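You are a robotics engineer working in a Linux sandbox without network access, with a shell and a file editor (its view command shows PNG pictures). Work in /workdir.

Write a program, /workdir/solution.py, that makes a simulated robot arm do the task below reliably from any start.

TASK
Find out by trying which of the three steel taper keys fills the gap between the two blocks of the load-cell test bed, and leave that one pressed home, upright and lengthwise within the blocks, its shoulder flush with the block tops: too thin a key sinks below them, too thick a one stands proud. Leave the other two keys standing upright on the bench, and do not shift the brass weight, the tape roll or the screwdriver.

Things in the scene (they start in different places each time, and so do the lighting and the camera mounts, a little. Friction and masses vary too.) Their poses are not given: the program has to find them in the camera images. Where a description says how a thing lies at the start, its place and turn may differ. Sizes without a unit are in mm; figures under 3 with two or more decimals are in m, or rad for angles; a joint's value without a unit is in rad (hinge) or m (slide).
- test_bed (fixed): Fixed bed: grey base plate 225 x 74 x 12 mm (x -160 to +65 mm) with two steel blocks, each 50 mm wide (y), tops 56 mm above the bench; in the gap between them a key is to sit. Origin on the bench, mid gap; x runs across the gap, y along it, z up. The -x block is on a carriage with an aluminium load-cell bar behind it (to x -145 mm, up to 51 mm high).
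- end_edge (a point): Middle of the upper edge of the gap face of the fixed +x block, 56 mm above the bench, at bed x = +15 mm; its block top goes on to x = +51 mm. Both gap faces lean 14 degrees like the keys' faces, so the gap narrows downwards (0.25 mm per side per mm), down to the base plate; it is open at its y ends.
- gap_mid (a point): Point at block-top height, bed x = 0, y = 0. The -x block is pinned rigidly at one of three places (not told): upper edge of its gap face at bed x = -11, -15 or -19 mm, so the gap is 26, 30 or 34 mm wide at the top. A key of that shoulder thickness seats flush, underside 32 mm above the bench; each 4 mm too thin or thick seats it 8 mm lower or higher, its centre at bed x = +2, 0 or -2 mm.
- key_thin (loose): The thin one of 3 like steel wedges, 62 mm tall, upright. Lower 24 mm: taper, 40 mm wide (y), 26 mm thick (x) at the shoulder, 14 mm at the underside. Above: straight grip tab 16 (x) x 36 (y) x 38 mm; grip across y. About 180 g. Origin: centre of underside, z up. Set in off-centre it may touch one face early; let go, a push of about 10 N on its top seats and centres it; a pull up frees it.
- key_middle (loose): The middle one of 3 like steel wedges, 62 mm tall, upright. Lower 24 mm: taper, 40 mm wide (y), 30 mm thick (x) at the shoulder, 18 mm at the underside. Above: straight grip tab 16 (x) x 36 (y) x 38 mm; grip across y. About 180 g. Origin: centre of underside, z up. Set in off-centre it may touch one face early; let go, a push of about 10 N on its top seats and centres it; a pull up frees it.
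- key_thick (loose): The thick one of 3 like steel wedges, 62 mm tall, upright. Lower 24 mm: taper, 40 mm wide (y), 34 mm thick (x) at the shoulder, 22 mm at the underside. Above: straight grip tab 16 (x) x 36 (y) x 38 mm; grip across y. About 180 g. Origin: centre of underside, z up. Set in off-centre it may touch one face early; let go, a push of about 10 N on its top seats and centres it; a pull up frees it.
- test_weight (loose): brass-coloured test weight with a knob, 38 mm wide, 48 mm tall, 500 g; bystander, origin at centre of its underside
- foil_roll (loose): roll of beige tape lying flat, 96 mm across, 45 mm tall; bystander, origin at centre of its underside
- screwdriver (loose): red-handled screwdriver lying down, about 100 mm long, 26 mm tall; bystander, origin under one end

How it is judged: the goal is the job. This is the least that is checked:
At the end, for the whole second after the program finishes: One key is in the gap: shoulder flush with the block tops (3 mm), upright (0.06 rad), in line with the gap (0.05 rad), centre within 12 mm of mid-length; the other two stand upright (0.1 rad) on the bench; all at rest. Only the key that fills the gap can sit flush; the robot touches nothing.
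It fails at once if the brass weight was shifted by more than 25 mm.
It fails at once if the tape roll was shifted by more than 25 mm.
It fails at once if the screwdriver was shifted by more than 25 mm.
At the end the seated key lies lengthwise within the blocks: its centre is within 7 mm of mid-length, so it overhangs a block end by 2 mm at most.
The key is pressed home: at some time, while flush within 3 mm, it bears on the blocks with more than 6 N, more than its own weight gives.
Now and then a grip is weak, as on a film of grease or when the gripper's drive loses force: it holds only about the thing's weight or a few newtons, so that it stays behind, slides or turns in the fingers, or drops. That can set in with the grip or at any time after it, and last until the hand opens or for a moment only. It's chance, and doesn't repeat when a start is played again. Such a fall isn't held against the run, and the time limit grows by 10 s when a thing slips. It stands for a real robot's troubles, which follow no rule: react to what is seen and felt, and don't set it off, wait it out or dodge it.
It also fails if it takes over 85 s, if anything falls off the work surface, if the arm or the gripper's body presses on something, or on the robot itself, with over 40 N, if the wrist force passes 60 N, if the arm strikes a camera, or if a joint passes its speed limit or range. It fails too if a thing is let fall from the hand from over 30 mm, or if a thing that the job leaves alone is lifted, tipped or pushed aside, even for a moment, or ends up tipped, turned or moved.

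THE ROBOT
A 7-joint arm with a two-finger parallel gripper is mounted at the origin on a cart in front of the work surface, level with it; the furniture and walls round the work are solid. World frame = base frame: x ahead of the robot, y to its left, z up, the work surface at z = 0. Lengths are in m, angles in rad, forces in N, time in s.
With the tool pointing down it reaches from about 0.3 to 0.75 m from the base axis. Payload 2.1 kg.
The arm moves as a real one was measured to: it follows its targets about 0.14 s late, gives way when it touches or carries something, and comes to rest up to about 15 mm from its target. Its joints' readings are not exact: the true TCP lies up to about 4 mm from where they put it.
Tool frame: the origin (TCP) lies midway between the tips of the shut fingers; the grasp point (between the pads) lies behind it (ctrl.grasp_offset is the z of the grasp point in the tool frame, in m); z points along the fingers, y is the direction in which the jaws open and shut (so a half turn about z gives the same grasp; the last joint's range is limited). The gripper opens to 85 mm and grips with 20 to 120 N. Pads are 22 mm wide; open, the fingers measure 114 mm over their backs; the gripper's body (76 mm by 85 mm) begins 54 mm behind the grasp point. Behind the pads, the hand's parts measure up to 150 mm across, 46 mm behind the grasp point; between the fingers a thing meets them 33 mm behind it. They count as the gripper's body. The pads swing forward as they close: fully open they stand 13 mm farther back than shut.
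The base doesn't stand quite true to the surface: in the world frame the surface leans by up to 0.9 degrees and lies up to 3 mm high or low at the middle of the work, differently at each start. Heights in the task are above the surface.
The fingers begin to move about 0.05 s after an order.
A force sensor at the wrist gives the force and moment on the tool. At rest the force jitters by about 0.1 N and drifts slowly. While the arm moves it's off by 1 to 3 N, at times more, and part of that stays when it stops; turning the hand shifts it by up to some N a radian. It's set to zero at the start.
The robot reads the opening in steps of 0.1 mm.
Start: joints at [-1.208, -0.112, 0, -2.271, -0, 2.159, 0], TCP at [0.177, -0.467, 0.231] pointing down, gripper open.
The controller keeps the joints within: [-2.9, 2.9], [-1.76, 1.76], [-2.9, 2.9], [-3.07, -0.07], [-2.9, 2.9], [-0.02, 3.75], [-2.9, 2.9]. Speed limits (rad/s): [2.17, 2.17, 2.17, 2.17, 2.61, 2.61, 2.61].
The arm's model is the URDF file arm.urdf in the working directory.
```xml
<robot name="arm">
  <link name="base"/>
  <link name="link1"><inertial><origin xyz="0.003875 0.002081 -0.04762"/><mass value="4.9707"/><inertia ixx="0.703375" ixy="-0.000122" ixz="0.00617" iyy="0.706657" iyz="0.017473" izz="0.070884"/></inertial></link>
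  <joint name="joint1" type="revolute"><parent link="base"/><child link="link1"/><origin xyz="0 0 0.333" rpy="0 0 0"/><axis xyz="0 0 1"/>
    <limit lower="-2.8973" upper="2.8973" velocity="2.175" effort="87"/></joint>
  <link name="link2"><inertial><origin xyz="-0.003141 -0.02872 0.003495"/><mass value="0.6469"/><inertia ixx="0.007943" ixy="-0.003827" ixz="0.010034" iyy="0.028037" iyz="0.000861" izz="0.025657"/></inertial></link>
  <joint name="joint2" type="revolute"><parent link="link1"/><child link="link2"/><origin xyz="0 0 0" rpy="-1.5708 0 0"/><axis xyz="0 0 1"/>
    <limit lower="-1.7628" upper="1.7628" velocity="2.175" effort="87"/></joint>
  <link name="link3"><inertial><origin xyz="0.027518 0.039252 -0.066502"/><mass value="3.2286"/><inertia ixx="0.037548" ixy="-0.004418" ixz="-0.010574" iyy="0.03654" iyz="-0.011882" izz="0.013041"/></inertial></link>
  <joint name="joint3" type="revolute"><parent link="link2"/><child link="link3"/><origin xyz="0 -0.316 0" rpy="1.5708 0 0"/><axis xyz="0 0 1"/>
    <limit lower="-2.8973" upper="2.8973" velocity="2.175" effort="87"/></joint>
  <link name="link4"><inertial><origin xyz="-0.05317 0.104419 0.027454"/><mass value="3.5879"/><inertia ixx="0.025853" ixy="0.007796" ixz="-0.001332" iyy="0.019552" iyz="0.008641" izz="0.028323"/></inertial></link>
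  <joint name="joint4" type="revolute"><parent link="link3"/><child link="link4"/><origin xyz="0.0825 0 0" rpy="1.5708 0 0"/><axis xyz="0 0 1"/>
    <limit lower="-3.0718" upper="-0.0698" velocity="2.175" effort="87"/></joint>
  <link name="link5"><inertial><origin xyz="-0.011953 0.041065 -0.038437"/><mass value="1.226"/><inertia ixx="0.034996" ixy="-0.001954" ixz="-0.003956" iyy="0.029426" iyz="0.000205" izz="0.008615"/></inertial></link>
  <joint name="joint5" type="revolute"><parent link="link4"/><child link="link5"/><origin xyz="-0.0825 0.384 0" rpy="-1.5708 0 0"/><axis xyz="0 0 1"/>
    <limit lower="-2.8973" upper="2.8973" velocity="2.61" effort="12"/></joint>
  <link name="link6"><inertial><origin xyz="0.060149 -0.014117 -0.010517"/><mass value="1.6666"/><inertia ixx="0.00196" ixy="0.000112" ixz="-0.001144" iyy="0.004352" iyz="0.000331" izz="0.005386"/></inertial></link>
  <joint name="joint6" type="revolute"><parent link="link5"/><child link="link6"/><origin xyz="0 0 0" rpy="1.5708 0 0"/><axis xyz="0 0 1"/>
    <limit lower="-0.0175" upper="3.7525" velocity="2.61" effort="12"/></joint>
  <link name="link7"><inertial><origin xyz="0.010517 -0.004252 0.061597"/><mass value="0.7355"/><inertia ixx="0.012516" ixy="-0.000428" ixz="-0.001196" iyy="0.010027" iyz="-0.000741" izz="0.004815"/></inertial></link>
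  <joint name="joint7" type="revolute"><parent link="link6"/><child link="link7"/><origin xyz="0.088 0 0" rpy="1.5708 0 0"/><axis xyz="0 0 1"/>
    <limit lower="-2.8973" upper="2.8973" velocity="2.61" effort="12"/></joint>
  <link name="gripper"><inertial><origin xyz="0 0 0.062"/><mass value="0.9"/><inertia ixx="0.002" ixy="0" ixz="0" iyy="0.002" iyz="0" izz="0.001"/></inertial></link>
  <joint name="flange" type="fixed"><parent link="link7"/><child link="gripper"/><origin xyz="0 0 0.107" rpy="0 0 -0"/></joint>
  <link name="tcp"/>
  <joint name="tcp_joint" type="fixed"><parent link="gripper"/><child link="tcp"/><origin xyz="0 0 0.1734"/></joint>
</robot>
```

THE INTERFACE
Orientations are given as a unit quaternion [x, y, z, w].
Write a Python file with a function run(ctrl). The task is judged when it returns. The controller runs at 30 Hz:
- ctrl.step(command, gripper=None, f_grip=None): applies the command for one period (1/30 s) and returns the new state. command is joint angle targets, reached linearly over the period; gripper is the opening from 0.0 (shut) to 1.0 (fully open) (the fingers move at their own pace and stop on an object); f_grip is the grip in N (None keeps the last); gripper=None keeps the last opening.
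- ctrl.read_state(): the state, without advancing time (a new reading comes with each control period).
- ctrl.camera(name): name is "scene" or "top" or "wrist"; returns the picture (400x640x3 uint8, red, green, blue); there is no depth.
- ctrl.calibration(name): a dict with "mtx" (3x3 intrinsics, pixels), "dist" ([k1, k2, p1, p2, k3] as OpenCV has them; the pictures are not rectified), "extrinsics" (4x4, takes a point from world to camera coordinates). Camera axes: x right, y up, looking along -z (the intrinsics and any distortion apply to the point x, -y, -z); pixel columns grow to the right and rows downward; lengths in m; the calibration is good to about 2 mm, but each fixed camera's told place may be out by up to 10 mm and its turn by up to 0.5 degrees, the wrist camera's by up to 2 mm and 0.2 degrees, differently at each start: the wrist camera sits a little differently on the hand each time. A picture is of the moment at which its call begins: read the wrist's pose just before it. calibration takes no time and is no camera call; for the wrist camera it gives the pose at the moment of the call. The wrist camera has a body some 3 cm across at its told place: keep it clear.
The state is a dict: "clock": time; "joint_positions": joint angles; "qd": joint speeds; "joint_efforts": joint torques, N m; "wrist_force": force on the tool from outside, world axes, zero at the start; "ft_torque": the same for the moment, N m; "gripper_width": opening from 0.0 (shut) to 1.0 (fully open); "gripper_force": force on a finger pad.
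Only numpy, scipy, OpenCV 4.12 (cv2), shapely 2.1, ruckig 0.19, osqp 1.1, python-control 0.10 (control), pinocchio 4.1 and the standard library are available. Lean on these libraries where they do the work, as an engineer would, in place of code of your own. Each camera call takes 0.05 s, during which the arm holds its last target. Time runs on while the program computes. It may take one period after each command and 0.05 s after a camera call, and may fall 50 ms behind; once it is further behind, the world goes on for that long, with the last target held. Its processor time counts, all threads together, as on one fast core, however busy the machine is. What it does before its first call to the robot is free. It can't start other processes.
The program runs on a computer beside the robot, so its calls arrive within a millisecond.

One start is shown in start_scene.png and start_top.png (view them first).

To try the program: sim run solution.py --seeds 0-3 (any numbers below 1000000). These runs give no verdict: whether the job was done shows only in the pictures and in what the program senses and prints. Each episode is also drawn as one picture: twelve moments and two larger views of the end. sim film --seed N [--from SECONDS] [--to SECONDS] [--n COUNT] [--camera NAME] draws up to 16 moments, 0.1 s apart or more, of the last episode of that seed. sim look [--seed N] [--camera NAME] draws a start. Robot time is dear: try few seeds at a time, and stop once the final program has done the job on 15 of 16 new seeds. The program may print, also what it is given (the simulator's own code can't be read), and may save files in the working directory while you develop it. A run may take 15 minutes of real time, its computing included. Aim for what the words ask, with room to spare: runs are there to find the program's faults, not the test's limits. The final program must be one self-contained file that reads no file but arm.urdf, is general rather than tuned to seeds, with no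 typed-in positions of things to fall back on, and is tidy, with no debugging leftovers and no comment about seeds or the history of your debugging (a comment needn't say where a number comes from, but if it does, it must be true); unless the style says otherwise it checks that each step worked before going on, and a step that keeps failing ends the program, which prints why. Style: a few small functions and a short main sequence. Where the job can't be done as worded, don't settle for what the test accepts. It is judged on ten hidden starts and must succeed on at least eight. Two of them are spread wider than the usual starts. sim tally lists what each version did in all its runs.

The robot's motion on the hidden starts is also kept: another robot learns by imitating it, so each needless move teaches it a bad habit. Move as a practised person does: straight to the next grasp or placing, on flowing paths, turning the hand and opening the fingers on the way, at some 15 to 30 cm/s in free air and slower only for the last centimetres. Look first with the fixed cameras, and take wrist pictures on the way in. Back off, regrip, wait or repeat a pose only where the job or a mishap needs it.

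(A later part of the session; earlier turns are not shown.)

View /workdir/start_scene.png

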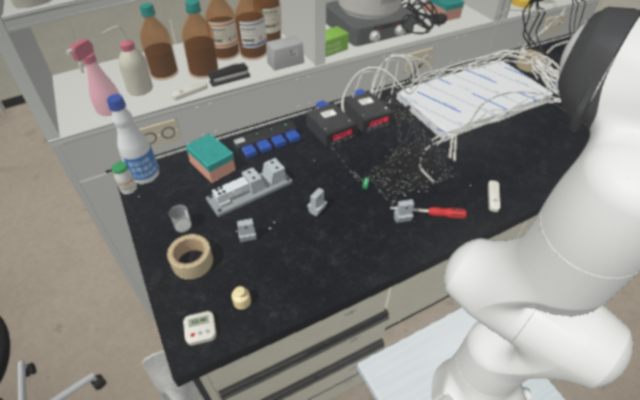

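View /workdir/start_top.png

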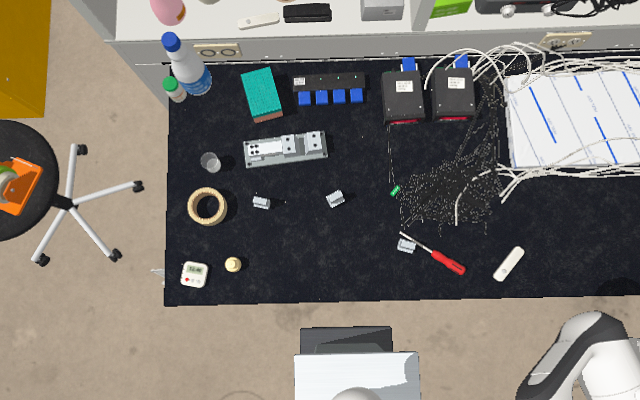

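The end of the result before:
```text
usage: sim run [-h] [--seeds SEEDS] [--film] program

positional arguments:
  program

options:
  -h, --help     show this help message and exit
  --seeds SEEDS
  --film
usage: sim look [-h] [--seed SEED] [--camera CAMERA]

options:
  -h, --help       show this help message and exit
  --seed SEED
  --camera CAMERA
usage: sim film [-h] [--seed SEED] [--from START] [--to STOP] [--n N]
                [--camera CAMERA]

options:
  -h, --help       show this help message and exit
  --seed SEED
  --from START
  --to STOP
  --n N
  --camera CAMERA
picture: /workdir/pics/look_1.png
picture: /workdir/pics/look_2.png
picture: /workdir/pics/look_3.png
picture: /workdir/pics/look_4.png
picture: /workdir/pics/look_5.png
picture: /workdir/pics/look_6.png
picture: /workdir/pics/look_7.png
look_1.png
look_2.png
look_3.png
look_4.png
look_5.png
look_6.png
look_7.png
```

```bash
cd /workdir; python -c "
import cv2,numpy as np
I=[cv2.imread(f'pics/look_{i}.png') for i in range(1,8)];print([i.shape for i in I])
cv2.imwrite('m.png',np.vstack([np.hstack(I[i:i+2]) for i in (0,2,4)]))"
```

View /workdir/m.png

View /workdir/pics/look_7.png

```text
[(400, 640, 3), (400, 640, 3), (400, 640, 3), (400, 640, 3), (400, 640, 3), (400, 640, 3), (400, 640, 3)]
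```

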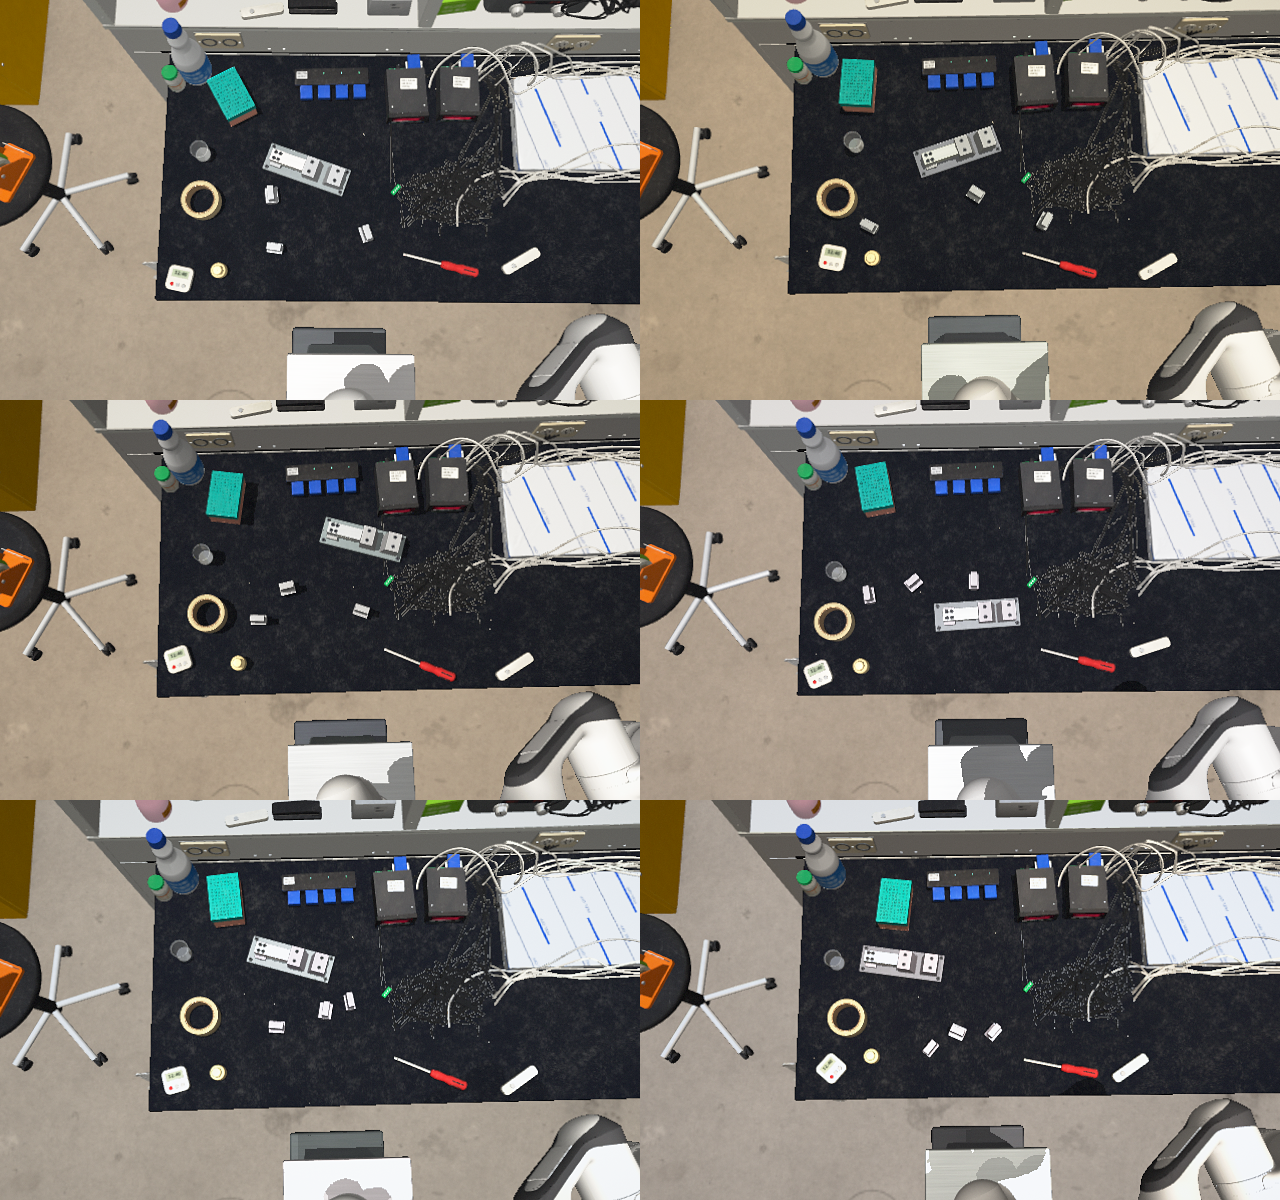

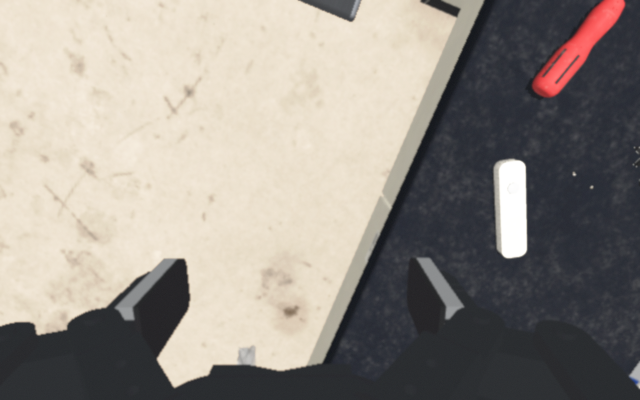

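```bash
cd /workdir; mkdir -p d; cat > e0.py <<'E'
import numpy as np, pickle, time, pinocchio as pin
np.set_printoptions(precision=4,suppress=True)
def run(ctrl):
    s=ctrl.read_state(); print(s, ctrl.grasp_offset, [a for a in dir(ctrl) if a[0]!='_'])
    m=pin.buildModelFromUrdf('arm.urdf'); d=m.createData()
    pin.framesForwardKinematics(m,d,np.array(s['joint_positions'])); T=d.oMf[m.getFrameId('tcp')].homogeneous
    print(T)
    D={}
    for n in('scene','top','wrist'):
        c=ctrl.calibration(n); print(n,c); print(np.linalg.inv(c['extrinsics']))
        D[n]=(ctrl.camera(n),c)
    print(np.linalg.inv(T)@np.linalg.inv(c['extrinsics']))
    pickle.dump(D,open('d/e0.pkl','wb'))
E
sim run e0.py --seeds 0
```

```text
seed 0: ran (1.45 s)
  peaks (forces smoothed over 0.04 s; joint_speed as a share of its limit): {'wrist_N': 0.05, 'joint_speed': 0.0}
  printed:
    {'clock': 0.0, 'joint_positions': array([-1.208 , -0.1121,  0.    , -2.2709, -0.    ,  2.1591,  0.    ]), 'qd': array([-0.0025, -0.0008, -0.0022, -0.    ,  0.0014,  0.0043,  0.    ]), 'joint_efforts': array([ -0.0971, -25.9584,  -0.1826,  22.5378,   0.5794,   2.4914,
            -0.0044]), 'wrist_force': array([0., 0., 0.]), 'ft_torque': array([-0.0016, -0.001 , -0.0024]), 'gripper_force': 0.0, 'gripper_width': 1.0003747072599531} -0.0187 ['MotionError', 'calibration', 'camera', 'grasp_offset', 'read_state', 'step']
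    [[ 0.3549 -0.9349  0.0001  0.1774]
     [-0.9349 -0.3549 -0.0003 -0.4674]
     [ 0.0003 -0.     -1.      0.2315]
     [ 0.      0.      0.      1.    ]]
    scene {'mtx': array([[431.4166,   0.    , 316.2686],
           [  0.    , 431.4166, 199.3589],
           [  0.    ,   0.    ,   1.    ]]), 'dist': array([-0.0814,  0.    ,  0.    ,  0.    ,  0.    ]), 'extrinsics': array([[-0.4934, -0.8693, -0.0287,  0.2909],
           [ 0.6324, -0.3812,  0.6743, -0.3401],
           [-0.5971,  0.3146,  0.7379, -0.817 ],
           [ 0.    ,  0.    ,  0.    ,  1.    ]])}
    [[-0.4934  0.6324 -0.5971 -0.1292]
     [-0.8693 -0.3812  0.3146  0.3803]
     [-0.0287  0.6743  0.7379  0.8406]
     [ 0.      0.      0.      1.    ]]
    top {'mtx': array([[521.8325,   0.    , 318.4768],
           [  0.    , 521.8325, 200.1071],
           [  0.    ,   0.    ,   1.    ]]), 'dist': array([0.0229, 0.    , 0.    , 0.    , 0.    ]), 'extrinsics': array([[-0.0002, -1.    , -0.0063,  0.0821],
           [ 0.9849, -0.0013,  0.1732, -0.5391],
           [-0.1732, -0.0062,  0.9849, -1.2889],
           [ 0.    ,  0.    ,  0.    ,  1.    ]])}
    [[-0.0002  0.9849 -0.1732  0.3078]
     [-1.     -0.0013 -0.0062  0.0734]
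     [-0.0063  0.1732  0.9849  1.3633]
     [ 0.      0.      0.      1.    ]]
    wrist {'mtx': array([[363.1551,   0.    , 321.2121],
           [  0.    , 363.1551, 199.753 ],
           [  0.    ,   0.    ,   1.    ]]), 'dist': array([0.0056, 0.    , 0.    , 0.    , 0.    ]), 'extrinsics': array([[ 0.9348,  0.3551,  0.001 , -0.0112],
           [-0.3426,  0.9027, -0.2601,  0.5174],
           [-0.0932,  0.2428,  0.9656, -0.2486],
           [ 0.    ,  0.    ,  0.    ,  1.    ]])}
    [[ 0.9348 -0.3426 -0.0932  0.1646]
     [ 0.3551  0.9027  0.2428 -0.4028]
     [ 0.001  -0.2601  0.9656  0.3746]
     [ 0.      0.      0.      1.    ]]
    [[-0.0002 -0.9657 -0.2598 -0.065 ]
     [-1.     -0.0001  0.001  -0.0109]
     [-0.001   0.2598 -0.9657 -0.1431]
     [ 0.      0.      0.      1.    ]]
1 run
```

```bash
cd /workdir; cat > e1.py <<'E'
import numpy as np, pickle, time, pinocchio as pin, cv2
from scipy.spatial.transform import Rotation as Ro
np.set_printoptions(precision=4,suppress=True)
m=pin.buildModelFromUrdf('arm.urdf'); d=m.createData(); F=m.getFrameId('tcp')
def fk(q):
    pin.framesForwardKinematics(m,d,q); return d.oMf[F].homogeneous.copy()
def Rz(y): return Ro.from_euler('z',y).as_matrix()@np.diag([1,-1,-1.])
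def ik(p,R,q):
    q=q.copy()
    for i in range(30):
        T=fk(q); e=np.r_[p-T[:3,3],pin.log3(R@T[:3,:3].T)]
        J=pin.computeFrameJacobian(m,d,q,F,pin.LOCAL_WORLD_ALIGNED); Ji=np.linalg.pinv(J)
        n=np.zeros(7); n[2]=-q[2]*.3
        q+=Ji@e+n-Ji@J@n
    return q
def ray(c,uv,z):
    x=cv2.undistortPoints(np.array([[uv]],float),c['mtx'],c['dist'])[0,0]; T=np.linalg.inv(c['extrinsics'])
    r=T[:3,:3]@[x[0],-x[1],-1]; return T[:3,3]+r*(z-T[2,3])/r[2]
def run(ctrl):
    s=ctrl.read_state(); q=s['joint_positions']; L=[]; P=[]
    c=ctrl.calibration('top')
    def snap(n):
        c=ctrl.calibration(n); s=ctrl.read_state(); P.append((n,ctrl.camera(n),c,s))
    snap('top');snap('scene')
    bed=ray(c,(323,173),.056); key=ray(c,(365,233),.04); print(bed,key)
    def go(p,y,T,hold=20,mid=False,g=None):
        nonlocal q
        q1=ik(np.array(p),Rz(y),q); n=int(T*30)
        for i in range(n+hold):
            u=min(1,(i+1)/n); u=u**3*(10-15*u+6*u*u); qq=q+(q1-q)*u
            s=ctrl.step(qq,g); L.append((qq,s))
            if mid and i in(int(n*.6),int(n*.75)): snap('wrist')
        q=q1; print(p, fk(s['joint_positions'])[:3,3]-p, s['joint_positions']-q,s['wrist_force']); snap('wrist')
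    go([.5,.1,.25],0,2.5,mid=True)
    go([key[0],key[1],.16],0.3,1.2)
    go([key[0],key[1],.10],0.3,.7)
    go([bed[0],bed[1],.18],-1.9,2,mid=True)
    go([bed[0],bed[1],.11],-1.9,.7,g=36/85)
    go([bed[0],bed[1],.15],-1.9,.7,g=0)
    pickle.dump((L,P),open('d/e1.pkl','wb'))
E
sim run e1.py --seeds 0; python -c "
import pickle,cv2,numpy as np
L,P=pickle.load(open('d/e1.pkl','rb'))
I=[p[1][...,::-1] for p in P[2:]]
cv2.imwrite('m.png',np.vstack([np.hstack(I[i:i+2]) for i in range(0,10,2)]))"
```

View /workdir/m.png

```text
seed 0: stopped at 0.62 s: the arm or the gripper's body pressed on something with over 40 N (0.62 s)
  peaks (forces smoothed over 0.04 s; joint_speed as a share of its limit): {'wrist_N': 120.72, 'joint_speed': 1.06}
  printed:
    [0.6083 0.07   0.056 ] [ 0.4553 -0.0366  0.04  ]
seed 0 drawn, picture: /workdir/pics/film_2_0.png
1 run
Traceback (most recent call last):
  File "<string>", line 3, in <module>
    L,P=pickle.load(open('d/e1.pkl','rb'))
                    ~~~~^^^^^^^^^^^^^^^^^
FileNotFoundError: [Errno 2] No such file or directory: 'd/e1.pkl'
```

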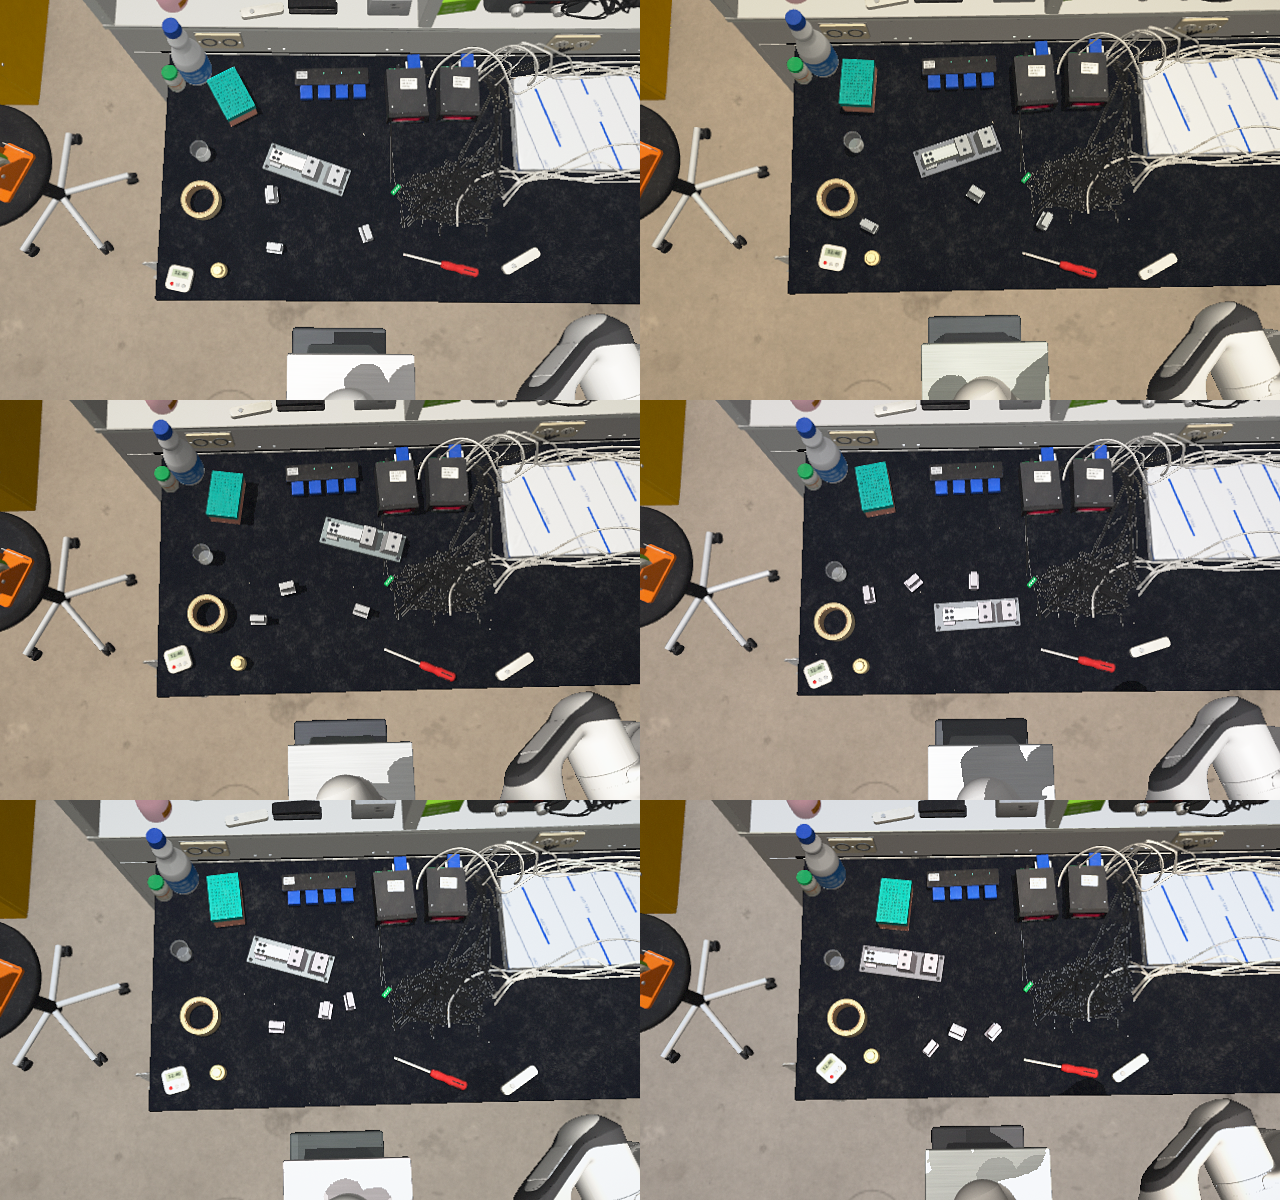

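```bash
cd /workdir; sed -i 's|        q+=Ji@e+n-Ji@J@n|        dq=Ji@e+n-Ji@J@n; q+=dq/max(1,abs(dq).max()/.15)|; s/range(30)/range(60)/' e1.py
python -c "
from e1 import *
q=np.array([-1.208, -0.112, 0, -2.271, -0, 2.159, 0])
for p,y in [([.5,.1,.25],0),([.455,-.036,.16],.3),([.608,.07,.18],-1.9)]:
  q=ik(np.array(p),Rz(y),q);print(q,fk(q)[:3,3])
"
```

```text
[ 0.1972 -0.1026  0.0002 -2.21    0.      2.1074  0.1974] [0.5  0.1  0.25]
[-0.0789 -0.1301 -0.     -2.4968 -0.      2.3667 -0.379 ] [ 0.455 -0.036  0.16 ]
[ 0.1146  0.2683  0.     -1.921  -0.      2.1893  2.0146] [0.608 0.07  0.18 ]
```

```bash
cd /workdir; sim run e1.py --seeds 0; python -c "
import pickle,cv2,numpy as np
L,P=pickle.load(open('d/e1.pkl','rb'))
I=[p[1][...,::-1] for p in P[2:]]
cv2.imwrite('m.png',np.vstack([np.hstack(I[i:i+2]) for i in range(0,10,2)]))"
```

View /workdir/m.png

```text
seed 0: ran (13.7 s)
  peaks (forces smoothed over 0.04 s; joint_speed as a share of its limit): {'wrist_N': 2.51, 'joint_speed': 0.84}
  printed:
    [0.6083 0.07   0.056 ] [ 0.4553 -0.0366  0.04  ]
    [0.5, 0.1, 0.25] [-0.0021 -0.0024 -0.0036] [-0.0147 -0.0095  0.0112 -0.0223 -0.      0.0204 -0.0117] [-0.9007 -0.4957 -0.031 ]
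    [np.float64(0.45534445774313914), np.float64(-0.036600390765646), 0.16] [ 0.003   0.0014 -0.0043] [ 0.0164  0.0259 -0.0134  0.0203  0.     -0.0095  0.0164] [-1.1197 -0.5272 -0.1403]
    [np.float64(0.45534445774313914), np.float64(-0.036600390765646), 0.1] [-0.0015  0.0015 -0.0025] [ 0.0165  0.0069 -0.0134  0.0032  0.     -0.0061  0.0164] [-1.0309 -0.5684  0.0231]
    [np.float64(0.608297206159023), np.float64(0.07002548765488467), 0.18] [-0.0032 -0.0024 -0.0022] [-0.0058 -0.0118  0.0024 -0.025  -0.      0.0204 -0.0187] [ 0.1702 -0.4747 -0.0919]
    [np.float64(0.608297206159023), np.float64(0.07002548765488467), 0.11] [ 0.0004 -0.0019 -0.0058] [-0.0057  0.0156  0.0024  0.0096  0.     -0.0037 -0.0187] [ 0.5337 -0.1574 -0.0563]
    [np.float64(0.608297206159023), np.float64(0.07002548765488467), 0.15] [ 0.0033 -0.0016 -0.0054] [-0.0057  0.0133  0.0024  0.0033  0.      0.0147 -0.0187] [ 0.8175 -0.24   -0.3331]
seed 0 drawn, picture: /workdir/pics/film_3_0.png
1 run
```

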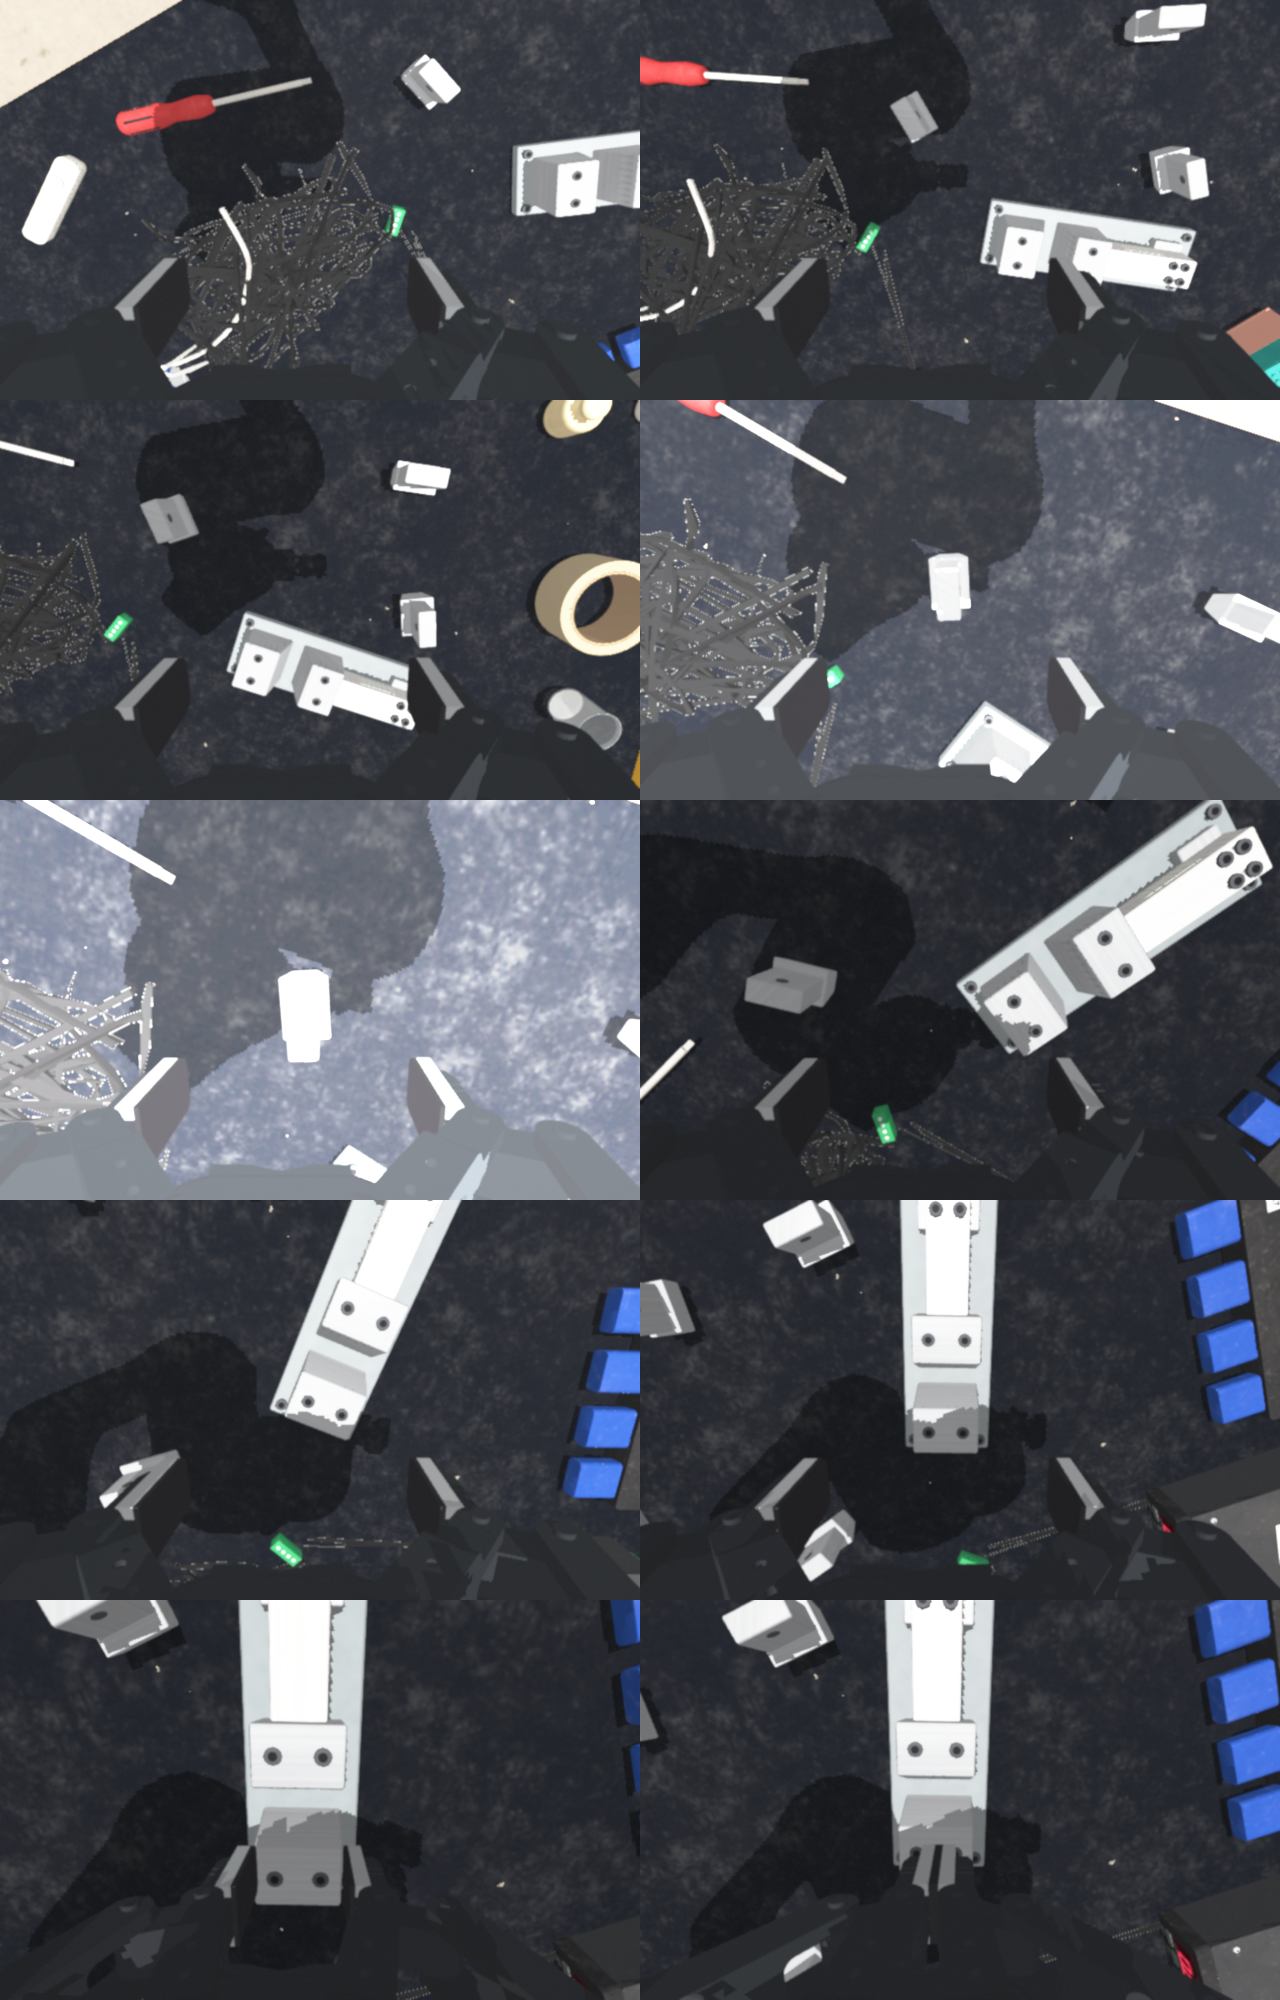

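```bash
cd /workdir; python -c "import matplotlib" ; python -c "
import pickle,cv2,numpy as np
np.set_printoptions(precision=4,suppress=True,linewidth=200)
from e1 import fk
L,P=pickle.load(open('d/e1.pkl','rb'))
for p in P[2:]:
  print((np.linalg.inv(fk(p[3]['joint_positions']))@np.linalg.inv(p[2]['extrinsics']))[:3,[2,3]].T.ravel())
for i in range(0,len(L),3):
  q,s=L[i]; v=(q-L[max(i-1,0)][0])*30
  print('%.2f'%s['clock'],np.round(v,2),np.round((q-s['joint_positions'])*1000),np.round(s['wrist_force'],1))
a=cv2.resize(P[0][1][120:280,230:400,::-1],None,fx=5,fy=5,interpolation=cv2.INTER_CUBIC)
b=cv2.resize(P[7][1][20:280,300:640,::-1],None,fx=800/260,fy=800/260,interpolation=cv2.INTER_CUBIC)
cv2.imwrite('m.png',np.hstack([a,b]))"
```

View /workdir/m.png

```text
[-0.2598  0.001  -0.9657 -0.065  -0.0109 -0.1431]
[-0.2598  0.001  -0.9657 -0.065  -0.0109 -0.1431]
[-0.2598  0.001  -0.9657 -0.065  -0.0109 -0.1431]
[-0.2598  0.001  -0.9657 -0.065  -0.0109 -0.1431]
[-0.2598  0.001  -0.9657 -0.065  -0.0109 -0.1431]
[-0.2598  0.001  -0.9657 -0.065  -0.0109 -0.1431]
[-0.2598  0.001  -0.9657 -0.065  -0.0109 -0.1431]
[-0.2598  0.001  -0.9657 -0.065  -0.0109 -0.1431]
[-0.2598  0.001  -0.9657 -0.065  -0.0109 -0.1431]
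[-0.2598  0.001  -0.9657 -0.065  -0.0109 -0.1431]
0.13 [0. 0. 0. 0. 0. 0. 0.] [ 0. -0.  0.  0. -0. -0.  0.] [-0.2 -0.1  0.1]
0.23 [ 0.03  0.    0.    0.    0.   -0.    0.  ] [ 2.  0.  0.  0. -0. -0.  0.] [-0.1 -0.  -0.1]
0.33 [ 0.11  0.    0.    0.    0.   -0.    0.01] [10.  0. -0.  0.  0. -0.  1.] [-0.4  0.1  0.1]
0.43 [ 0.21  0.    0.    0.01  0.   -0.01  0.03] [24.  0. -1.  1.  0. -1.  4.] [-0.9 -0.6  0.3]
0.53 [ 0.33  0.    0.    0.01  0.   -0.01  0.05] [41.  0. -1.  2.  0. -2.  8.] [-1.3  0.3 -1.6]
0.63 [ 0.45  0.    0.    0.02  0.   -0.02  0.06] [59.  1. -2.  4. -0. -4. 14.] [-1.9  0.7 -0.7]
0.73 [ 0.58  0.    0.    0.03  0.   -0.02  0.08] [77.  1. -3.  7.  0. -6. 21.] [-2.8 -1.6 -0.1]
0.83 [ 0.71  0.    0.    0.03  0.   -0.03  0.1 ] [95.  1. -5.  9. -0. -8. 28.] [-3.3 -1.8  0.2]
0.93 [ 0.82  0.01  0.    0.04  0.   -0.03  0.11] [112.   2.  -6.  13.  -0. -11.  30.] [-1.4 -1.5 -2.2]
1.03 [ 0.91  0.01  0.    0.04  0.   -0.03  0.13] [125.   3.  -8.  17.  -0. -14.  30.] [-0.3  0.4  1.5]
1.13 [ 0.98  0.01  0.    0.04  0.   -0.04  0.14] [136.   3. -10.  20.  -0. -18.  29.] [ 0.5  0.3 -0.6]
1.23 [ 1.03  0.01  0.    0.04  0.   -0.04  0.14] [144.   4. -12.  21.   0. -21.  27.] [-0.2  0.1 -0.4]
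1.33 [ 1.05  0.01  0.    0.05  0.   -0.04  0.15] [149.   5. -14.  22.   0. -24.  26.] [-2.8 -0.3 -0.9]
1.43 [ 1.05  0.01  0.    0.05  0.   -0.04  0.15] [150.   5. -15.  23.  -0. -25.  24.] [ 1.1 -2.7 -1.1]
1.53 [ 1.02  0.01  0.    0.04  0.   -0.04  0.14] [147.   6. -15.  23.   0. -25.  22.] [-1.2  1.2 -1.1]
1.63 [ 0.96  0.01  0.    0.04  0.   -0.04  0.13] [141.   7. -16.  23.   0. -25.  19.] [0.6 0.  2.3]
1.78 [ 0.88  0.01  0.    0.04  0.   -0.03  0.12] [100.   7. -17.  22.   0. -24.   8.] [-3.1  1.7 -1. ]
1.88 [ 0.78  0.01  0.    0.03  0.   -0.03  0.11] [112.   8. -17.  24.   0. -24.  16.] [ 0.3 -1.1 -0.7]
1.98 [ 0.67  0.    0.    0.03  0.   -0.02  0.09] [111.   8. -17.  24.   0. -24.  20.] [-0.6 -1.2  0.2]
2.13 [ 0.54  0.    0.    0.02  0.   -0.02  0.08] [ 64.   9. -17.  23.   0. -22.  11.] [-1.6  2.3  1.2]
2.23 [ 0.41  0.    0.    0.02  0.   -0.02  0.06] [ 61.   9. -17.  23.   0. -22.   9.] [-1.1  1.2  0.5]
2.33 [ 0.28  0.    0.    0.01  0.   -0.01  0.04] [ 56.   9. -17.  23.   0. -22.  13.] [-0.4  1.9  0.2]
2.43 [ 0.17  0.    0.    0.01  0.   -0.01  0.02] [ 46.   9. -17.  23.   0. -22.  14.] [-0.5  0.5 -1.2]
2.53 [ 0.08  0.    0.    0.    0.   -0.    0.01] [ 32.   9. -17.  23.   0. -21.  12.] [-3.3  0.1  0.4]
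2.63 [ 0.02  0.    0.    0.    0.   -0.    0.  ] [ 21.  10. -17.  22.   0. -21.  12.] [-1.2  0.3 -0. ]
2.73 [0. 0. 0. 0. 0. 0. 0.] [ 15.  10. -16.  22.   0. -21.  12.] [-1.   0.3 -0.7]
2.83 [0. 0. 0. 0. 0. 0. 0.] [ 15.  10. -14.  22.   0. -20.  12.] [-1.  -0.2 -0.1]
2.93 [0. 0. 0. 0. 0. 0. 0.] [ 15.  10. -12.  22.   0. -20.  12.] [-0.8 -0.3 -0.1]
3.03 [0. 0. 0. 0. 0. 0. 0.] [ 15.  10. -11.  22.   0. -20.  12.] [-0.8 -0.7 -0.1]
3.13 [0. 0. 0. 0. 0. 0. 0.] [ 15.  10. -11.  22.   0. -20.  12.] [-1.  -0.2 -0.3]
3.23 [0. 0. 0. 0. 0. 0. 0.] [ 15.  10. -11.  22.   0. -20.  12.] [-0.9 -0.4 -0.5]
3.33 [0. 0. 0. 0. 0. 0. 0.] [ 15.  10. -11.  22.   0. -20.  12.] [-0.8 -0.2 -0.2]
3.48 [-0.01 -0.   -0.   -0.01 -0.    0.01 -0.02] [ 14.   9. -11.  22.   0. -20.  11.] [-0.9 -0.3 -0.1]
3.58 [-0.08 -0.01 -0.   -0.09 -0.    0.08 -0.17] [  9.   9. -11.  16.   0. -15.  -1.] [-0.8 -0.4 -0.1]
3.68 [-0.19 -0.02 -0.   -0.19 -0.    0.18 -0.39] [ -7.   7. -10.   0.   0.  -1. -32.] [-1.   0.   0.1]
3.78 [-0.3  -0.03 -0.   -0.3  -0.    0.28 -0.62] [-32.   2.  -4. -26.   0.  24. -73.] [-0.7  0.1  1.3]
3.88 [-0.38 -0.04 -0.   -0.39 -0.    0.36 -0.79] [ -58.   -4.    3.  -52.   -0.   50. -107.] [0.  0.8 0.6]
3.98 [-0.43 -0.04 -0.   -0.44 -0.    0.4  -0.89] [ -73.  -10.    7.  -70.   -0.   64. -130.] [-2.   0.9  1.8]
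4.08 [-0.43 -0.04 -0.   -0.44 -0.    0.4  -0.89] [ -77.  -15.   10.  -78.   -0.   68. -138.] [-0.  -1.9  0.7]
4.18 [-0.38 -0.04 -0.   -0.39 -0.    0.36 -0.79] [ -72.  -19.   12.  -78.   -0.   65. -131.] [-0.1 -3.2  0.2]
4.28 [-0.3  -0.03 -0.   -0.3  -0.    0.28 -0.62] [ -61.  -22.   14.  -70.   -0.   57. -113.] [-1.  -1.3 -0. ]
4.38 [-0.19 -0.02 -0.   -0.19 -0.    0.18 -0.39] [-47. -25.  14. -57.  -0.  44. -88.] [-3.4 -0.1 -0.8]
4.48 [-0.08 -0.01 -0.   -0.09 -0.    0.08 -0.17] [-32. -26.  14. -42.  -0.  30. -59.] [-1.6 -0.7 -1.4]
4.58 [-0.01 -0.   -0.   -0.01 -0.    0.01 -0.02] [-21. -26.  14. -28.  -0.  18. -34.] [-1.2 -1.5 -0.8]
4.68 [0. 0. 0. 0. 0. 0. 0.] [-16. -26.  14. -21.  -0.  12. -21.] [-1.9 -1.7  0. ]
4.78 [0. 0. 0. 0. 0. 0. 0.] [-16. -26.  14. -20.  -0.  10. -18.] [-1.3 -0.6 -0.1]
4.88 [0. 0. 0. 0. 0. 0. 0.] [-16. -26.  13. -20.  -0.  10. -17.] [-1.2 -0.6  0.1]
4.98 [0. 0. 0. 0. 0. 0. 0.] [-16. -26.  13. -20.  -0.  10. -17.] [-1.1 -0.4 -0.2]
5.08 [0. 0. 0. 0. 0. 0. 0.] [-16. -26.  13. -20.  -0.  10. -17.] [-1.2 -0.5 -0. ]
5.18 [0. 0. 0. 0. 0. 0. 0.] [-16. -26.  13. -20.  -0.  10. -16.] [-1.1 -0.4 -0.2]
5.28 [0. 0. 0. 0. 0. 0. 0.] [-16. -26.  13. -20.  -0.  10. -16.] [-1.1 -0.5 -0.1]
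5.43 [-0.    0.06  0.   -0.02  0.    0.08 -0.  ] [-16. -23.  13. -21.  -0.  13. -16.] [-1.3 -0.4 -0.2]
5.53 [-0.    0.21  0.   -0.07  0.    0.27 -0.  ] [-16.  -7.  13. -25.  -0.  32. -16.] [-1.  -0.8  0.3]
5.63 [-0.    0.32  0.   -0.1   0.    0.42 -0.  ] [-16.  21.  13. -27.  -0.  56. -16.] [-1.8 -0.2  0.8]
5.73 [-0.    0.34  0.   -0.11  0.    0.44 -0.  ] [-16.  48.  13. -24.  -0.  72. -16.] [-0.1 -1.2  2.4]
5.83 [-0.    0.25  0.   -0.08  0.    0.33 -0.  ] [-16.  56.  13. -16.  -0.  69. -16.] [-0.6 -1.6  0.2]
5.93 [-0.    0.11  0.   -0.03  0.    0.14 -0.  ] [-16.  42.  13.  -8.  -0.  49. -16.] [ 0.2 -0.1  0.9]
6.03 [-0.    0.    0.   -0.    0.    0.01 -0.  ] [-16.  16.  13.  -3.  -0.  24. -16.] [-1.1 -0.6 -0.7]
6.13 [0. 0. 0. 0. 0. 0. 0.] [-16.  -2.  13.  -3.  -0.  11. -16.] [-1.7 -0.8 -0.9]
6.23 [0. 0. 0. 0. 0. 0. 0.] [-16.  -7.  13.  -3.   0.   7. -16.] [-1.1 -0.7 -0.4]
6.33 [0. 0. 0. 0. 0. 0. 0.] [-16.  -7.  13.  -3.  -0.   6. -16.] [-1.  -0.7  0.1]
6.43 [0. 0. 0. 0. 0. 0. 0.] [-16.  -7.  13.  -3.  -0.   6. -16.] [-1.1 -0.6  0.1]
6.53 [0. 0. 0. 0. 0. 0. 0.] [-16.  -7.  13.  -3.  -0.   6. -16.] [-1.  -0.7  0.2]
6.63 [0. 0. 0. 0. 0. 0. 0.] [-16.  -7.  13.  -3.  -0.   6. -16.] [-1.1 -0.5  0.1]
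6.78 [ 0.  0. -0.  0.  0. -0.  0.] [-16.  -7.  13.  -3.  -0.   6. -16.] [-1.1 -0.4  0.1]
6.88 [ 0.01  0.01 -0.    0.03  0.   -0.02  0.11] [-16.  -6.  13.  -2.  -0.   5. -10.] [-1.1 -0.6 -0. ]
6.98 [ 0.03  0.04 -0.    0.09  0.   -0.05  0.34] [-14.  -3.  13.   5.  -0.   1.  15.] [-1.1 -0.5  0.1]
7.08 [ 0.05  0.07 -0.    0.16  0.   -0.09  0.64] [-10.   3.  13.  18.  -0.  -6.  62.] [-1.1 -0.5 -0. ]
7.18 [ 0.08  0.11 -0.    0.25  0.   -0.14  0.98] [ -3.  12.  13.  36.  -0. -19. 111.] [-2.1 -0.   0.4]
7.28 [ 0.11  0.15 -0.    0.34  0.   -0.19  1.32] [  7.  26.  10.  57.  -0. -34. 161.] [-1.3 -0.9 -0.8]
7.38 [ 0.13  0.18 -0.    0.42  0.   -0.24  1.63] [ 18.  40.   5.  77.  -0. -44. 208.] [-1.9 -0.3  0.3]
7.48 [ 0.15  0.21 -0.    0.49  0.   -0.27  1.9 ] [ 26.  53.   2.  93.   0. -51. 251.] [-1.7  0.4 -0.4]
7.58 [ 0.17  0.24 -0.    0.54  0.   -0.3   2.1 ] [ 29.  61.   0. 105.  -0. -56. 285.] [ 0.3 -0.4 -1.3]
7.68 [ 0.18  0.25 -0.    0.57  0.   -0.32  2.21] [ 30.  66.  -1. 113.  -0. -60. 309.] [-3.3 -0.4  0.2]
7.78 [ 0.18  0.25 -0.    0.58  0.   -0.32  2.24] [ 30.  67.  -2. 118.  -0. -63. 323.] [ 0.1  1.3 -0.4]
7.88 [ 0.18  0.25 -0.    0.56  0.   -0.32  2.18] [ 30.  67.  -2. 118.   0. -64. 325.] [-0.1  1.6  1.9]
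7.98 [ 0.17  0.23 -0.    0.52  0.   -0.3   2.04] [ 28.  64.  -2. 115.  -0. -63. 315.] [-2.6 -0.7 -0. ]
8.13 [ 0.15  0.2  -0.    0.47  0.   -0.26  1.82] [ 20.  50.  -2.  91.  -0. -52. 246.] [-0.8 -0.3 -0.2]
8.23 [ 0.12  0.17 -0.    0.39  0.   -0.22  1.53] [ 21.  49.  -2.  92.  -0. -53. 245.] [-0.2  0.2  1.1]
8.33 [ 0.1   0.14 -0.    0.31  0.   -0.17  1.21] [ 20.  45.  -2.  86.  -0. -50. 218.] [ 0.6 -2.5  1. ]
8.48 [ 0.07  0.1  -0.    0.22  0.   -0.12  0.86] [ 13.  34.  -2.  63.   0. -38. 145.] [-0.1 -0.3  1.2]
8.58 [ 0.04  0.06 -0.    0.14  0.   -0.08  0.53] [ 12.  30.  -2.  56.  -0. -35. 121.] [ 0.5  0.1 -1.1]
8.68 [ 0.02  0.03 -0.    0.06  0.   -0.04  0.25] [  9.  24.  -2.  46.  -0. -30.  86.] [ 0.6 -0.8 -0.8]
8.78 [ 0.    0.01 -0.    0.01  0.   -0.01  0.06] [  7.  19.  -2.  36.   0. -25.  53.] [ 1.9  0.1 -0.1]
8.88 [0. 0. 0. 0. 0. 0. 0.] [  6.  15.  -2.  29.  -0. -22.  32.] [ 0.3 -0.  -0.2]
8.98 [0. 0. 0. 0. 0. 0. 0.] [  6.  13.  -2.  26.  -0. -21.  24.] [ 0.2 -0.5  0.4]
9.08 [0. 0. 0. 0. 0. 0. 0.] [  6.  12.  -2.  25.  -0. -21.  21.] [-0.1 -0.5  0.1]
9.18 [0. 0. 0. 0. 0. 0. 0.] [  6.  12.  -2.  25.   0. -20.  19.] [ 0.1 -0.5 -0. ]
9.28 [0. 0. 0. 0. 0. 0. 0.] [  6.  12.  -2.  25.  -0. -20.  19.] [ 0.3 -0.4  0.1]
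9.38 [0. 0. 0. 0. 0. 0. 0.] [  6.  12.  -2.  25.  -0. -20.  19.] [ 0.4 -0.2 -0.1]
9.48 [0. 0. 0. 0. 0. 0. 0.] [  6.  12.  -2.  25.  -0. -20.  19.] [ 0.3 -0.4  0. ]
9.63 [-0.    0.02  0.   -0.01 -0.    0.03  0.  ] [  6.  13.  -2.  25.  -0. -19.  19.] [ 0.4 -0.4 -0.1]
9.73 [-0.    0.12  0.   -0.06 -0.    0.18  0.  ] [ 6. 20. -2. 20.  0. -7. 19.] [ 0.3 -0.4  0.2]
9.83 [-0.    0.23  0.   -0.11 -0.    0.34  0.  ] [ 6. 36. -2. 11. -0. 22. 19.] [ 0.2 -0.1  1. ]
9.93 [-0.    0.27  0.   -0.14 -0.    0.4   0.  ] [ 6. 48. -2. -3. -0. 51. 19.] [-0.6  0.4  0.6]
10.03 [-0.    0.23  0.   -0.11 -0.    0.34  0.  ] [  6.  48.  -2. -12.  -0.  60.  19.] [ 1.2  2.  -0.6]
10.13 [-0.    0.12  0.   -0.06 -0.    0.18  0.  ] [  6.  33.  -2. -14.  -0.  48.  19.] [ 1.3  0.5 -2.4]
10.23 [-0.    0.02  0.   -0.01 -0.    0.03  0.  ] [  6.   9.  -2. -11.  -0.  25.  19.] [-1.3  1.1 -0.9]
10.33 [0. 0. 0. 0. 0. 0. 0.] [  6. -10.  -2. -10.  -0.  10.  19.] [ 1.  -0.5 -1.9]
10.43 [0. 0. 0. 0. 0. 0. 0.] [  6. -16.  -2. -10.  -0.   5.  19.] [ 0.6 -0.2 -0.9]
10.53 [0. 0. 0. 0. 0. 0. 0.] [  6. -16.  -2. -10.  -0.   4.  19.] [ 0.6 -0.1  0.1]
10.63 [0. 0. 0. 0. 0. 0. 0.] [  6. -16.  -2. -10.  -0.   4.  19.] [ 0.6 -0.2  0.2]
10.73 [0. 0. 0. 0. 0. 0. 0.] [  6. -16.  -2. -10.  -0.   4.  19.] [ 0.4 -0.1 -0.3]
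10.83 [0. 0. 0. 0. 0. 0. 0.] [  6. -16.  -2. -10.  -0.   4.  19.] [ 0.4 -0.1  0.1]
10.93 [0. 0. 0. 0. 0. 0. 0.] [  6. -16.  -2. -10.  -0.   4.  19.] [ 0.5 -0.2 -0.1]
11.08 [-0.   -0.03  0.    0.01  0.   -0.04 -0.  ] [  6. -17.  -2.  -9.  -0.   2.  19.] [ 0.5 -0.2 -0.2]
11.18 [-0.   -0.1   0.    0.04  0.   -0.14 -0.  ] [  6. -24.  -2.  -6.  -0.  -9.  19.] [ 0.4  0.  -0.3]
11.28 [-0.   -0.15  0.    0.06  0.   -0.21 -0.  ] [  6. -36.  -2.  -1.  -0. -28.  19.] [-0.3 -0.3 -0.6]
11.38 [-0.   -0.16  0.    0.06  0.   -0.22 -0.  ] [  6. -45.  -2.   3.  -0. -46.  19.] [ 0.2 -0.7 -0.9]
11.48 [-0.   -0.12  0.    0.05  0.   -0.17 -0.  ] [  6. -46.  -2.   2.  -0. -48.  19.] [ 0.4 -0.1 -1.8]
11.58 [-0.   -0.05  0.    0.02  0.   -0.07 -0.  ] [  6. -37.  -2.  -1.  -0. -37.  19.] [ 0.1  0.1 -0.3]
11.68 [-0. -0.  0.  0.  0. -0. -0.] [  6. -24.  -2.  -3.  -0. -24.  19.] [ 0.6 -1.3  1.7]
11.78 [0. 0. 0. 0. 0. 0. 0.] [  6. -15.  -2.  -3.  -0. -17.  19.] [ 0.8 -0.8  0.7]
11.88 [0. 0. 0. 0. 0. 0. 0.] [  6. -13.  -2.  -3.  -0. -16.  19.] [ 0.5 -0.5 -0.6]
11.98 [0. 0. 0. 0. 0. 0. 0.] [  6. -13.  -2.  -3.  -0. -15.  19.] [ 0.8 -0.2 -0.1]
12.08 [0. 0. 0. 0. 0. 0. 0.] [  6. -13.  -2.  -3.  -0. -15.  19.] [ 0.7 -0.3 -0.2]
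12.18 [0. 0. 0. 0. 0. 0. 0.] [  6. -13.  -2.  -3.  -0. -15.  19.] [ 0.7 -0.1 -0.2]
12.28 [0. 0. 0. 0. 0. 0. 0.] [  6. -13.  -2.  -3.  -0. -15.  19.] [ 0.7 -0.3 -0.3]
```

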